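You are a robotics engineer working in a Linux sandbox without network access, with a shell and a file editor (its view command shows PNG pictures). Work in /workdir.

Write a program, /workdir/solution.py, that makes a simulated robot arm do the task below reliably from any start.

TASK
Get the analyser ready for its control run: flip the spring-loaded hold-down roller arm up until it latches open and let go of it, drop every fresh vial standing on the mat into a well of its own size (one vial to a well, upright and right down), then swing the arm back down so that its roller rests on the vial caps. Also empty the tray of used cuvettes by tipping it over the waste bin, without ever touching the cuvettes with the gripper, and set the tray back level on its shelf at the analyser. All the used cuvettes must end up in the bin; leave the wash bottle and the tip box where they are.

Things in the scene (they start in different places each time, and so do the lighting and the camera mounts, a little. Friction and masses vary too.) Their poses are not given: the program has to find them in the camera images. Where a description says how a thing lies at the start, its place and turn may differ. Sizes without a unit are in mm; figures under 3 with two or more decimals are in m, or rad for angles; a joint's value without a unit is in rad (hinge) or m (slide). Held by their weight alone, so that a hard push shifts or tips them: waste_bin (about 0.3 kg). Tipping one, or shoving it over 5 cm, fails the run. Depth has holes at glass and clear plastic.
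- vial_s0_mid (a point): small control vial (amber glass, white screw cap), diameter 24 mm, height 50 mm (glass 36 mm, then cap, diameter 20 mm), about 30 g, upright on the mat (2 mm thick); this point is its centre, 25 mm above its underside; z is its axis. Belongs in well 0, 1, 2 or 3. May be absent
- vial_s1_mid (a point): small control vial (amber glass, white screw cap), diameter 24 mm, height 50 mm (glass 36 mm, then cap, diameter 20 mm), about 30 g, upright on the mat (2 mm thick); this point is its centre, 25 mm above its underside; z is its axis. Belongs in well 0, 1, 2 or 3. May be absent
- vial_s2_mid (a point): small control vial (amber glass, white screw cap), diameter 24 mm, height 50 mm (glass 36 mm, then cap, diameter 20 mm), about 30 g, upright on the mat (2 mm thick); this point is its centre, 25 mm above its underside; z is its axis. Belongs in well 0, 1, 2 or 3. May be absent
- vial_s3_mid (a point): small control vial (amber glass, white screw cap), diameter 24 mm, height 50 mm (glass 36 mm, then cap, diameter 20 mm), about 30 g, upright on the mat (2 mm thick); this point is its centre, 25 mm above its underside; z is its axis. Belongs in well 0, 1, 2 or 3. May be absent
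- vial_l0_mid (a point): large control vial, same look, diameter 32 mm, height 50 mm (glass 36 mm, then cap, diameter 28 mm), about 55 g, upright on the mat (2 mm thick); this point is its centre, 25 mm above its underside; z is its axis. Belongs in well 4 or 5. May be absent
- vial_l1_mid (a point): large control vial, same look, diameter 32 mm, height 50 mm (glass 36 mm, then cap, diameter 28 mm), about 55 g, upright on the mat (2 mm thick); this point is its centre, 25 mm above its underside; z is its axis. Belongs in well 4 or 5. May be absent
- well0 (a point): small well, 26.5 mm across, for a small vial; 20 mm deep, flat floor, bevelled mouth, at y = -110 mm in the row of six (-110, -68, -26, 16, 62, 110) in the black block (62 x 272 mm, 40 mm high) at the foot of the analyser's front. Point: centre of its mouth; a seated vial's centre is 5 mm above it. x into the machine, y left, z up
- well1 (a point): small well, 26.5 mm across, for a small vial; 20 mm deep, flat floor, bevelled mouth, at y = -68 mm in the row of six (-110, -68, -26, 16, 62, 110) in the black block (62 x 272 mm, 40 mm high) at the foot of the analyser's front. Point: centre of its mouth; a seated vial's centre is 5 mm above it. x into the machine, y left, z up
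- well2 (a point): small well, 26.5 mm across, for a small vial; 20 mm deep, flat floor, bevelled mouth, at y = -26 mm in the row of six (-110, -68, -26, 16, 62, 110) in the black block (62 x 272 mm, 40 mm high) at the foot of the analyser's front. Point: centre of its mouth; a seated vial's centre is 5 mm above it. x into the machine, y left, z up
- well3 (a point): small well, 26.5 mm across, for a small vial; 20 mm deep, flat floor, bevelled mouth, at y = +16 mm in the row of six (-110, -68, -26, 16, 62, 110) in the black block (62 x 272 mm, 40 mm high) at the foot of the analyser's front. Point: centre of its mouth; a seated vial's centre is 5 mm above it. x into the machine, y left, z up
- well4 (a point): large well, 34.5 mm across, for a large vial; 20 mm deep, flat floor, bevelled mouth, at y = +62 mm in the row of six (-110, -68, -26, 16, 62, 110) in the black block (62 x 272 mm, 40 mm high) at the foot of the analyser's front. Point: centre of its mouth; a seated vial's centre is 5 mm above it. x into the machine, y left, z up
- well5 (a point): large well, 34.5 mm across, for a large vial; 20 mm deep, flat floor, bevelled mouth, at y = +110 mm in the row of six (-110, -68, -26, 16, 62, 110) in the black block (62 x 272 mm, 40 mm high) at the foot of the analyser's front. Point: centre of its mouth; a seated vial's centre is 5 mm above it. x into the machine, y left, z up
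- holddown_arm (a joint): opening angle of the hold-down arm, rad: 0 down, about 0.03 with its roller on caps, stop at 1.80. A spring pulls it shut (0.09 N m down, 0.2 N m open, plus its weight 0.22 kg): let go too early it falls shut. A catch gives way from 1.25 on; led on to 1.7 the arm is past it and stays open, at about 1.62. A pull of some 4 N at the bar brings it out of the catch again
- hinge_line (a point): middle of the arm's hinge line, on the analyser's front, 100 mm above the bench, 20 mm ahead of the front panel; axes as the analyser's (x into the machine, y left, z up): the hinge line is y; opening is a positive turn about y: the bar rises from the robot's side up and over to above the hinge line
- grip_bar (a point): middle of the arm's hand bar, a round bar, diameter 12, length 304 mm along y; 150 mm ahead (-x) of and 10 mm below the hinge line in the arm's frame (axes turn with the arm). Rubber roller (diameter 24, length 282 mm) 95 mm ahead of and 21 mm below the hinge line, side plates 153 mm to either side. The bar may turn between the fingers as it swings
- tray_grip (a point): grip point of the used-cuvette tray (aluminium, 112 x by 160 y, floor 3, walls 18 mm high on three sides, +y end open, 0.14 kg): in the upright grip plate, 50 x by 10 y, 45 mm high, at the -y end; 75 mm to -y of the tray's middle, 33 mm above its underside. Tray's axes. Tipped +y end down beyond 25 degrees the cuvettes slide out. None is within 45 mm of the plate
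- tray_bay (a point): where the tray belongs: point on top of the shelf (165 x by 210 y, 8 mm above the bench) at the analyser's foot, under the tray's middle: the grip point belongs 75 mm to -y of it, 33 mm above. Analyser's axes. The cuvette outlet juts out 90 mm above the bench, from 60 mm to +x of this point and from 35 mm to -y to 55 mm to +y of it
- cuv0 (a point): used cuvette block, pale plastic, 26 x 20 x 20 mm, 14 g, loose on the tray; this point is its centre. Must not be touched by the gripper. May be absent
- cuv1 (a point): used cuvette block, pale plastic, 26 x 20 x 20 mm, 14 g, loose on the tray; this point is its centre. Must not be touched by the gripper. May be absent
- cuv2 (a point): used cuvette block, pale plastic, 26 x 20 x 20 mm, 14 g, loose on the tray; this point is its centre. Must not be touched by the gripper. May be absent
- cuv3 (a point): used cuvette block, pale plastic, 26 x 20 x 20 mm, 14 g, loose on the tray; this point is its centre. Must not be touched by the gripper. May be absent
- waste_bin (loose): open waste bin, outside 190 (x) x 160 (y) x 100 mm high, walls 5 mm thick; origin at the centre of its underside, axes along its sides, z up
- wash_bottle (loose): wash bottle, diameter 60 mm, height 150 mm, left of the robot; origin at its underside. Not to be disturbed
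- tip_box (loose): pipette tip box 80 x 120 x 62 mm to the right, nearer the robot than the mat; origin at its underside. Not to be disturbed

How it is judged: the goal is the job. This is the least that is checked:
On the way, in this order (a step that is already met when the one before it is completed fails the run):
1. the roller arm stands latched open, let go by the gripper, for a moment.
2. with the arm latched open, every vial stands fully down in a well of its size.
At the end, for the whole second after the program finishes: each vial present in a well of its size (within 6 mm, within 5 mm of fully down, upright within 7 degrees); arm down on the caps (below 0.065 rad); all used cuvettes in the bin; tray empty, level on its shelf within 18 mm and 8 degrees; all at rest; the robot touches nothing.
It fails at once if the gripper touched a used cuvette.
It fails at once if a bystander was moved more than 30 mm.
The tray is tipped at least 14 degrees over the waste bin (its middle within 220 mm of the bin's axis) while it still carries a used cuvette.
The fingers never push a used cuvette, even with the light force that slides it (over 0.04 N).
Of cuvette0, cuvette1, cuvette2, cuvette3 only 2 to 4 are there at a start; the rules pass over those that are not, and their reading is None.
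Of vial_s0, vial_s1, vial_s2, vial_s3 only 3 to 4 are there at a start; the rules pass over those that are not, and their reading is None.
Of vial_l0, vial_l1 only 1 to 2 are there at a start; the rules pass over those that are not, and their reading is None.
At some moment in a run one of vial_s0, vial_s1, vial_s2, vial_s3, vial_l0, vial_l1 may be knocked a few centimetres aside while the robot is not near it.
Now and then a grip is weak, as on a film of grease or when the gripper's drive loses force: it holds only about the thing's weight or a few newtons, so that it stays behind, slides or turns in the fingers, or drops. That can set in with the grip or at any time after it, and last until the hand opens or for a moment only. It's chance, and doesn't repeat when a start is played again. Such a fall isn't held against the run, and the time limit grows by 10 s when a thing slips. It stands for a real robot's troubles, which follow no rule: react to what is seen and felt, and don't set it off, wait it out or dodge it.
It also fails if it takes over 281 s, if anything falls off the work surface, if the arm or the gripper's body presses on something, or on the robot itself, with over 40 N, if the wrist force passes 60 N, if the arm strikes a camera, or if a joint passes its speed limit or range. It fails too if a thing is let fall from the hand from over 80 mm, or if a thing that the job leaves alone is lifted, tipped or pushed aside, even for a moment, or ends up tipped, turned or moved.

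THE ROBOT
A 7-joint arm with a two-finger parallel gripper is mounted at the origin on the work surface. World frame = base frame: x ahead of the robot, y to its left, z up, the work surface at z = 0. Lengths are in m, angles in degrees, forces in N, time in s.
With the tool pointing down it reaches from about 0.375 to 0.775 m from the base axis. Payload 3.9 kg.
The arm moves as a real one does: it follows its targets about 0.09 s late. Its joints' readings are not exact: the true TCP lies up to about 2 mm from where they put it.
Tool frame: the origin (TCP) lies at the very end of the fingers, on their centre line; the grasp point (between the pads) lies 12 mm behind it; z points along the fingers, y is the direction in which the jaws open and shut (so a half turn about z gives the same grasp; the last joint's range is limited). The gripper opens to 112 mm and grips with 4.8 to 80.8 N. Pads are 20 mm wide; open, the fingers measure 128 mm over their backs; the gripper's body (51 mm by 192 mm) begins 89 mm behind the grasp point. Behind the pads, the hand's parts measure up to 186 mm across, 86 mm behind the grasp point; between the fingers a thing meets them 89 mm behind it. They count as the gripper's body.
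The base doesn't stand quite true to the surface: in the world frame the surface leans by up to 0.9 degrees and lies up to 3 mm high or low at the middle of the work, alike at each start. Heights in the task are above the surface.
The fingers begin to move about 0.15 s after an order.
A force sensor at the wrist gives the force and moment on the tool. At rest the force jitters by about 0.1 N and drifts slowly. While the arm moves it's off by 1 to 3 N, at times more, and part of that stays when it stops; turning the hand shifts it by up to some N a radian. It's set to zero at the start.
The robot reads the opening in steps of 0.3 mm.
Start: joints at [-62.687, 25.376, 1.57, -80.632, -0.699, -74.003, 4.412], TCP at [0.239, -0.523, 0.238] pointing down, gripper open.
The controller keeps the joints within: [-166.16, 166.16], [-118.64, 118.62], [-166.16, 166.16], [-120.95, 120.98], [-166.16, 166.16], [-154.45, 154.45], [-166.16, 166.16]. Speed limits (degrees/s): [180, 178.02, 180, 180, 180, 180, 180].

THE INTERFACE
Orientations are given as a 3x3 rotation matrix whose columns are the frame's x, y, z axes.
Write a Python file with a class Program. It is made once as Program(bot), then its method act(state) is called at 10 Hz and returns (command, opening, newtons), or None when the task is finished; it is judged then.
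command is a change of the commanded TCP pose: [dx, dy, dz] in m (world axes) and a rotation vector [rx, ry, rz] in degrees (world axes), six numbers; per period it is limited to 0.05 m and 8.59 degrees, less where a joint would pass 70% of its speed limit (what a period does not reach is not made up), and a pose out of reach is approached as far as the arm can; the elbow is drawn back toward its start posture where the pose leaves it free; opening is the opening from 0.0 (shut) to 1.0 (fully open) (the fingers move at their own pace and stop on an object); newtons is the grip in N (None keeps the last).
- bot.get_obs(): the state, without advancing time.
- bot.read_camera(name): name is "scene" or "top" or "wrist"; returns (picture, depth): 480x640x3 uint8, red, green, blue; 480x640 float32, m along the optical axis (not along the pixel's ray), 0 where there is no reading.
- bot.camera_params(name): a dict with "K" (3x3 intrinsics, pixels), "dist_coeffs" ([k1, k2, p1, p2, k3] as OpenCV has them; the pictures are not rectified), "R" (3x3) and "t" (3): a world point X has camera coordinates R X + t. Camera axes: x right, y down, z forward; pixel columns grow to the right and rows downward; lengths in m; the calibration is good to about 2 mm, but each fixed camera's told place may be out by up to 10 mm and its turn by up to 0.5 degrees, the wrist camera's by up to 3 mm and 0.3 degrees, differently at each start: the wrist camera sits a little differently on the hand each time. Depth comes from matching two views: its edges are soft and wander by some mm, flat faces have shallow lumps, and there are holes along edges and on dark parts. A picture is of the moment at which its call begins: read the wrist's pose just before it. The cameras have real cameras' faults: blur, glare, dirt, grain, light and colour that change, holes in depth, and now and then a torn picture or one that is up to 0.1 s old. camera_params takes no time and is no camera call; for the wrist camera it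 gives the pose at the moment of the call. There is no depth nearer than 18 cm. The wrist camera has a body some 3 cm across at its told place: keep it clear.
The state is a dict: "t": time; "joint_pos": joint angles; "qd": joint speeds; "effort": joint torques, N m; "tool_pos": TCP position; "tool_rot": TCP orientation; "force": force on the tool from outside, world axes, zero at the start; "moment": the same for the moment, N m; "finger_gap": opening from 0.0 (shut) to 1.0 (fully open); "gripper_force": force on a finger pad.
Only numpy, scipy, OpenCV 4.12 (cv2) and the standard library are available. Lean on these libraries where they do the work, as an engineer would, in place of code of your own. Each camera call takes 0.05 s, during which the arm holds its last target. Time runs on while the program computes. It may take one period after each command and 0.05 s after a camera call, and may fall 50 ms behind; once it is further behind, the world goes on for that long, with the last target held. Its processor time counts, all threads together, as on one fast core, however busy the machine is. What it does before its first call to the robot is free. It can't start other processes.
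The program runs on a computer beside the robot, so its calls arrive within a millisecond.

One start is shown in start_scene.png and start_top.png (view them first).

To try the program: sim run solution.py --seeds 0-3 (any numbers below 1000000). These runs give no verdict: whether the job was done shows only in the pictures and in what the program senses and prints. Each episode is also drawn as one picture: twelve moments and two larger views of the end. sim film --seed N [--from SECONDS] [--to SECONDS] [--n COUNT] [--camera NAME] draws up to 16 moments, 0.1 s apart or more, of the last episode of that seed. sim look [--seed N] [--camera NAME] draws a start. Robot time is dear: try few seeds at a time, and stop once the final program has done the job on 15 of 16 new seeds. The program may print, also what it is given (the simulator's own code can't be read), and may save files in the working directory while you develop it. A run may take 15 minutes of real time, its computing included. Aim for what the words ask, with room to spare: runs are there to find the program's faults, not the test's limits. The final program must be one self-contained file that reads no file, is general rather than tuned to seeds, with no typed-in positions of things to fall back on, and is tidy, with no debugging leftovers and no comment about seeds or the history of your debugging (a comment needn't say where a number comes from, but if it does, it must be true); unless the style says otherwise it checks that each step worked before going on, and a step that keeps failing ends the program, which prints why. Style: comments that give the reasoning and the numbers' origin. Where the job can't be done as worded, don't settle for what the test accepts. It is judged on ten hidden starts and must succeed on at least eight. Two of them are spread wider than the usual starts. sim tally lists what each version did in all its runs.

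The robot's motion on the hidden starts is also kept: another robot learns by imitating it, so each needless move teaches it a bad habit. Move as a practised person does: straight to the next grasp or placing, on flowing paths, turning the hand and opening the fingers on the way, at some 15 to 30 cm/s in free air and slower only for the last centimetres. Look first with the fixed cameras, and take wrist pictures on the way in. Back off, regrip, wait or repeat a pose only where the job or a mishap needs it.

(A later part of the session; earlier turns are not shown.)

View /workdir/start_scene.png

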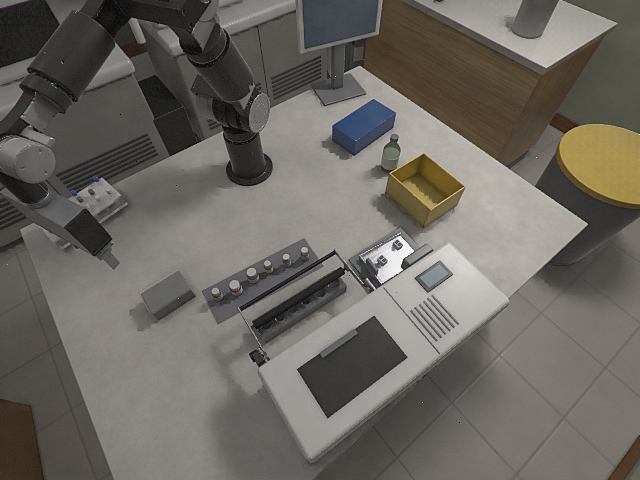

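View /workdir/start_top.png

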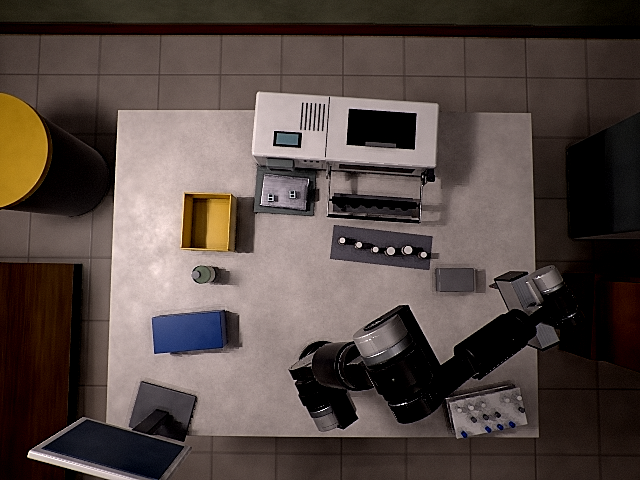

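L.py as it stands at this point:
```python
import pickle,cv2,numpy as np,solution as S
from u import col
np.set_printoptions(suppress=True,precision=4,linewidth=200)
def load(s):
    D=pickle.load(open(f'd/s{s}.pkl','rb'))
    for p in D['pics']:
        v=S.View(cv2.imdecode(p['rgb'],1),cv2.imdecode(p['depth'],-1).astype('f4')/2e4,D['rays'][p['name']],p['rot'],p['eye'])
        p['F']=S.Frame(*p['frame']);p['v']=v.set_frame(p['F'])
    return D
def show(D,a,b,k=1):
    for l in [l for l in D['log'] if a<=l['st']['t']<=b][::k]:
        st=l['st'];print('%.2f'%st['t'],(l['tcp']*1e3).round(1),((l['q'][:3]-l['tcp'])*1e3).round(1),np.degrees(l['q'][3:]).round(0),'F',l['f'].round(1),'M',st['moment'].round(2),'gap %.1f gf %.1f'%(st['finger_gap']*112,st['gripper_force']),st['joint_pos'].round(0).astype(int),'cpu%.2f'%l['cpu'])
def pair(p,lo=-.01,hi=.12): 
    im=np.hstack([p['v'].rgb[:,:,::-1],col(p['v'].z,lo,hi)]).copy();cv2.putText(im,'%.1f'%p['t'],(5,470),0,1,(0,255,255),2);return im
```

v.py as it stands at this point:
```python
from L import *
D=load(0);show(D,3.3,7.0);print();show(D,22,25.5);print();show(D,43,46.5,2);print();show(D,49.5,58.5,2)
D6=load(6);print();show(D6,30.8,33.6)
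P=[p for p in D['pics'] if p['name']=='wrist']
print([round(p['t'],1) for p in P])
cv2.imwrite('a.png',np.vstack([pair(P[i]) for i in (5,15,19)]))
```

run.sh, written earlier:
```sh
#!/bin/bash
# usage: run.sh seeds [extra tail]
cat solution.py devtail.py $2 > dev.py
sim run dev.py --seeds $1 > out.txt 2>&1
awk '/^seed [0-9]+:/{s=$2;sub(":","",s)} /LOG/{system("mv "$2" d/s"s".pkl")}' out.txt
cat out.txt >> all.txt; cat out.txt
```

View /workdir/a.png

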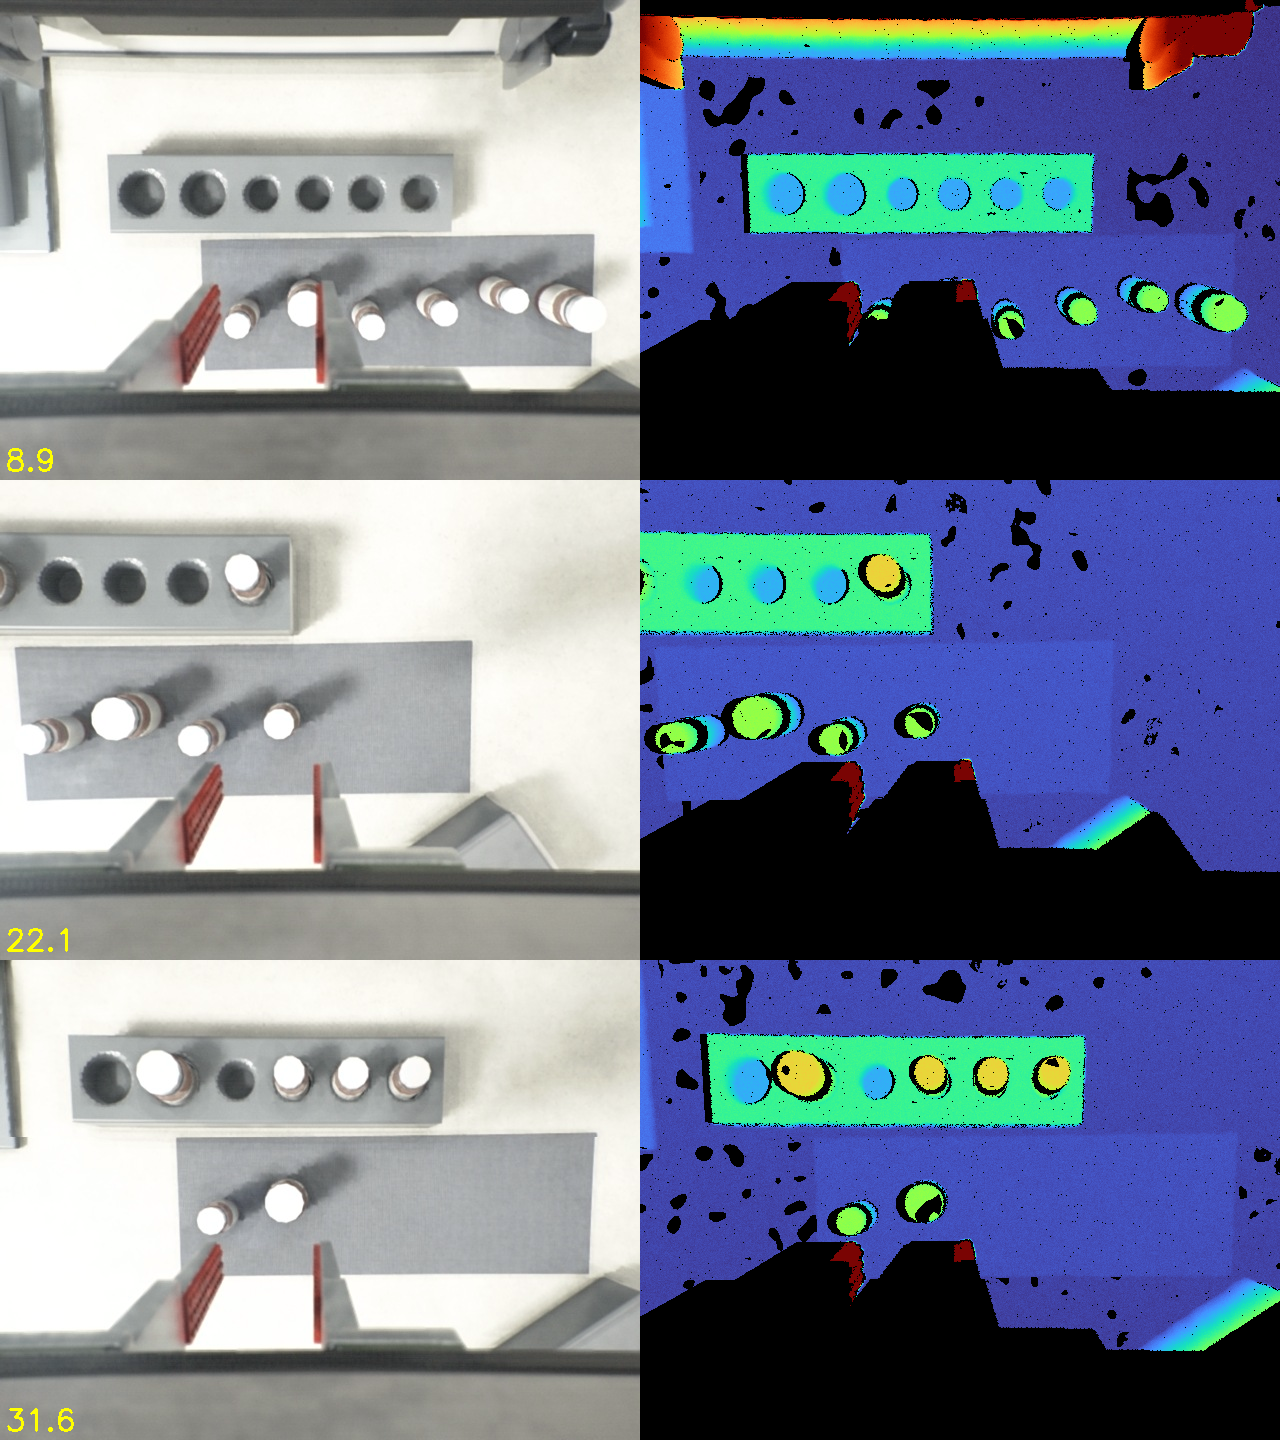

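```bash
cd /workdir; cat > exp1.py <<'E'
_Q=Program
class Program(_Q):
    def step(s,q,trim=False):
        pos, rot = s.frame.world(q[:3]), s.frame.rot @ hand_rot(q)
        move, turn = pos - s.pos, Rotation.from_matrix(rot @ s.rot.T).as_rotvec()
        s.speed = np.hypot(np.linalg.norm(move), TURN_RADIUS * np.linalg.norm(turn)) / DT
        err=s.pos-s.state['tool_pos']-0.8*s.last_step[:3]; err[2]=0
        new=np.zeros(3)
        if np.linalg.norm(s.last_step[:2])<0.002: new=s.ki*s.off+s.kp*err
        d=new-s.off; s.off=new
        s.pos, s.rot, s.last_step = pos, rot, np.r_[move, turn]
        yield np.r_[move+d,np.degrees(turn)]
    def run(s):
        s.pos, s.rot, s.last_step = s.state["tool_pos"], s.state["tool_rot"], np.zeros(6)
        s.off=np.zeros(3);s.kp=s.ki=0
        s.survey(); Z=0.08
        for name,ki,kp,v in(('none',0,0,.04),('P.7',0,.7,.04),('leak',.6,.5,.04)):
            for (y,yaw,wy) in((-.24,0,.062),(-.1,0,-.068),(.06,1.,.016),(.0,.5,-.11)):
                g=pose(-.21,y,.027+Z,yaw,0,TILT);seat=pose(WELL_X,wy,.046+Z,tilt=TILT)
                s.ki,s.kp=0,0
                yield from s.move(leg(raised(s.target,.05)),leg(raised(g,.08)),leg(g,.15))
                yield from s.hold(2)
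                s.ki,s.kp=ki,kp
                yield from s.move(leg(raised(g,.083)),leg(raised(seat,.064)),leg(raised(seat,.03),.1),end_speed=v)
                E=[]
                def rec(): E.append((s.tcp-seat[:3])*1e3)
                rec()
                yield from s.move(leg(seat,v),stop=rec)
                for i in range(3):
                    yield from s.hold(1); rec()
                E=np.array(E).round(1)
                if name=='none' and y==-.24: print(E[:,2])
                print(name,'x',E[:,0],'\n     y',E[:,1])
E
./run.sh 0 exp1.py
```

```bash
cd /workdir; cat > v.py <<'E'
from L import *
D=load(6)
P=[p for p in D['pics'] if p['name']=='wrist']
print([round(p['t'],1) for p in P])
cv2.imwrite('a.png',np.vstack([pair(P[i]) for i in (11,17,23,-2)]))
E
python3 v.py
```

View /workdir/a.png

```text
seed 0: ran (57.75 s, 0.1 s of it while the program computed)
  peaks (forces smoothed over 0.04 s; joint_speed as a share of its limit): {'wrist_N': 2.27, 'joint_speed': 0.41}
  printed:
       0.0 s survey [-0.0017  0.0005  0.    ] [ 0.6544 -0.1828  0.0026] [-0.2963  0.6106  0.1156] [array([-0.183, -0.021]), array([-0.178, -0.185]), array([-0.197,  0.036]), array([-0.189, -0.129]), array([-0.199, -0.072]), array([-0.187, -0.24 ])]
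    [38.  30.1 25.9 22.3 18.3 14.2 10.2  6.3  2.6  0.3 -0.  -0.1]
    none x [ 1.   0.   0.2  0.4  0.3  0.2  0.2  0.2  0.1 -0.1 -0.6 -1. ] 
         y [ 1.3 -0.8 -1.5 -1.9 -1.3 -0.9 -0.6 -0.5 -0.4 -0.4 -0.3 -0.3]
    none x [0.8 0.2 0.4 0.5 0.5 0.5 0.4 0.5 0.5 0.4 0.2 0. ] 
         y [-2.  -1.2 -0.7 -0.4 -0.2 -0.2 -0.2  0.1  0.5  0.7  0.2 -0.1]
    none x [ 0.9 -0.   0.4  0.6  0.4  0.2  0.2  0.1  0.  -0.1 -0.   0. ] 
         y [ 0.2 -0.2  1.   1.   0.4 -0.  -0.3 -0.4 -0.4 -0.3 -0.4 -0.4]
    none x [ 1.1  0.   0.2  0.3  0.2  0.2  0.1  0.1  0.  -0.1 -0.  -0. ] 
         y [-0.4 -1.  -0.6 -0.6 -0.6 -0.5 -0.4 -0.4 -0.3 -0.3 -0.3 -0.3]
    P.7 x [ 0.8 -0.9  0.1  0.9  0.1 -0.3  0.2  0.3 -0.1 -0.3 -0.5 -0.7] 
         y [ 1.2  0.2 -1.7 -1.3  0.3  0.3 -0.6 -0.7  0.   0.1 -0.3 -0.4]
    P.7 x [ 0.6  0.3 -0.1  0.6  0.8  0.3  0.3  0.5  0.1 -0.4 -0.2 -0. ] 
         y [-2.1 -0.3  0.4  0.4  0.6  0.8  0.9  0.6 -0.2 -0.6 -0.2  0.1]
    P.7 x [ 0.8 -0.6  0.   0.9  0.2 -0.4  0.1  0.4 -0.1 -0.3 -0.1  0. ] 
         y [ 0.5 -0.1  0.4  0.7 -0.1 -0.6 -0.3  0.1 -0.1 -0.3 -0.4 -0.1]
    P.7 x [ 0.8 -0.6 -0.7  0.6  0.9 -0.1 -0.4  0.3  0.3 -0.3 -0.2  0.2] 
         y [-1.  -3.  -0.7  0.8  0.4 -0.6 -0.6  0.1  0.2 -0.2 -0.5 -0.2]
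    leak x [ 0.8 -0.7 -0.5  0.3  0.4  0.1 -0.  -0.  -0.  -0.2 -0.2 -0.4] 
         y [ 1.1  0.2 -1.3 -1.6 -0.3  0.5  0.3 -0.2 -0.5 -0.2 -0.  -0. ]
    leak x [ 0.6  0.3  0.1  0.3  0.5  0.6  0.5  0.3 -0.2 -0.5 -0.3 -0.1] 
         y [-2.1 -0.4  0.7  0.8  0.9  1.1  1.2  0.5 -0.6 -1.  -0.8 -0.6]
    leak x [ 0.8 -0.5 -0.3  0.4  0.4  0.  -0.1 -0.   0.  -0.1 -0.   0.1] 
         y [ 0.4 -0.1  0.1  0.3 -0.1 -0.4 -0.5 -0.2 -0.  -0.  -0.2 -0.2]
    leak x [ 0.9 -0.5 -0.6  0.2  0.6  0.2 -0.2 -0.2 -0.  -0.   0.1  0. ] 
         y [-0.9 -2.6 -1.3  0.3  0.9  0.1 -0.6 -0.6 -0.1  0.2  0.  -0.2]
    LOG d/r425751398.pkl
seed 0 drawn, picture: /workdir/pics/film_15_0.png
1 run
```

```text
[0.0, 2.6, 2.7, 2.9, 9.0, 9.2, 9.3, 11.0, 11.1, 11.3, 16.4, 16.6, 16.7, 22.7, 22.8, 23.0, 29.4, 29.6, 29.7, 34.8, 34.9, 35.1, 40.0, 40.2, 40.3, 52.3, 52.4, 52.6, 57.6, 61.5]
```

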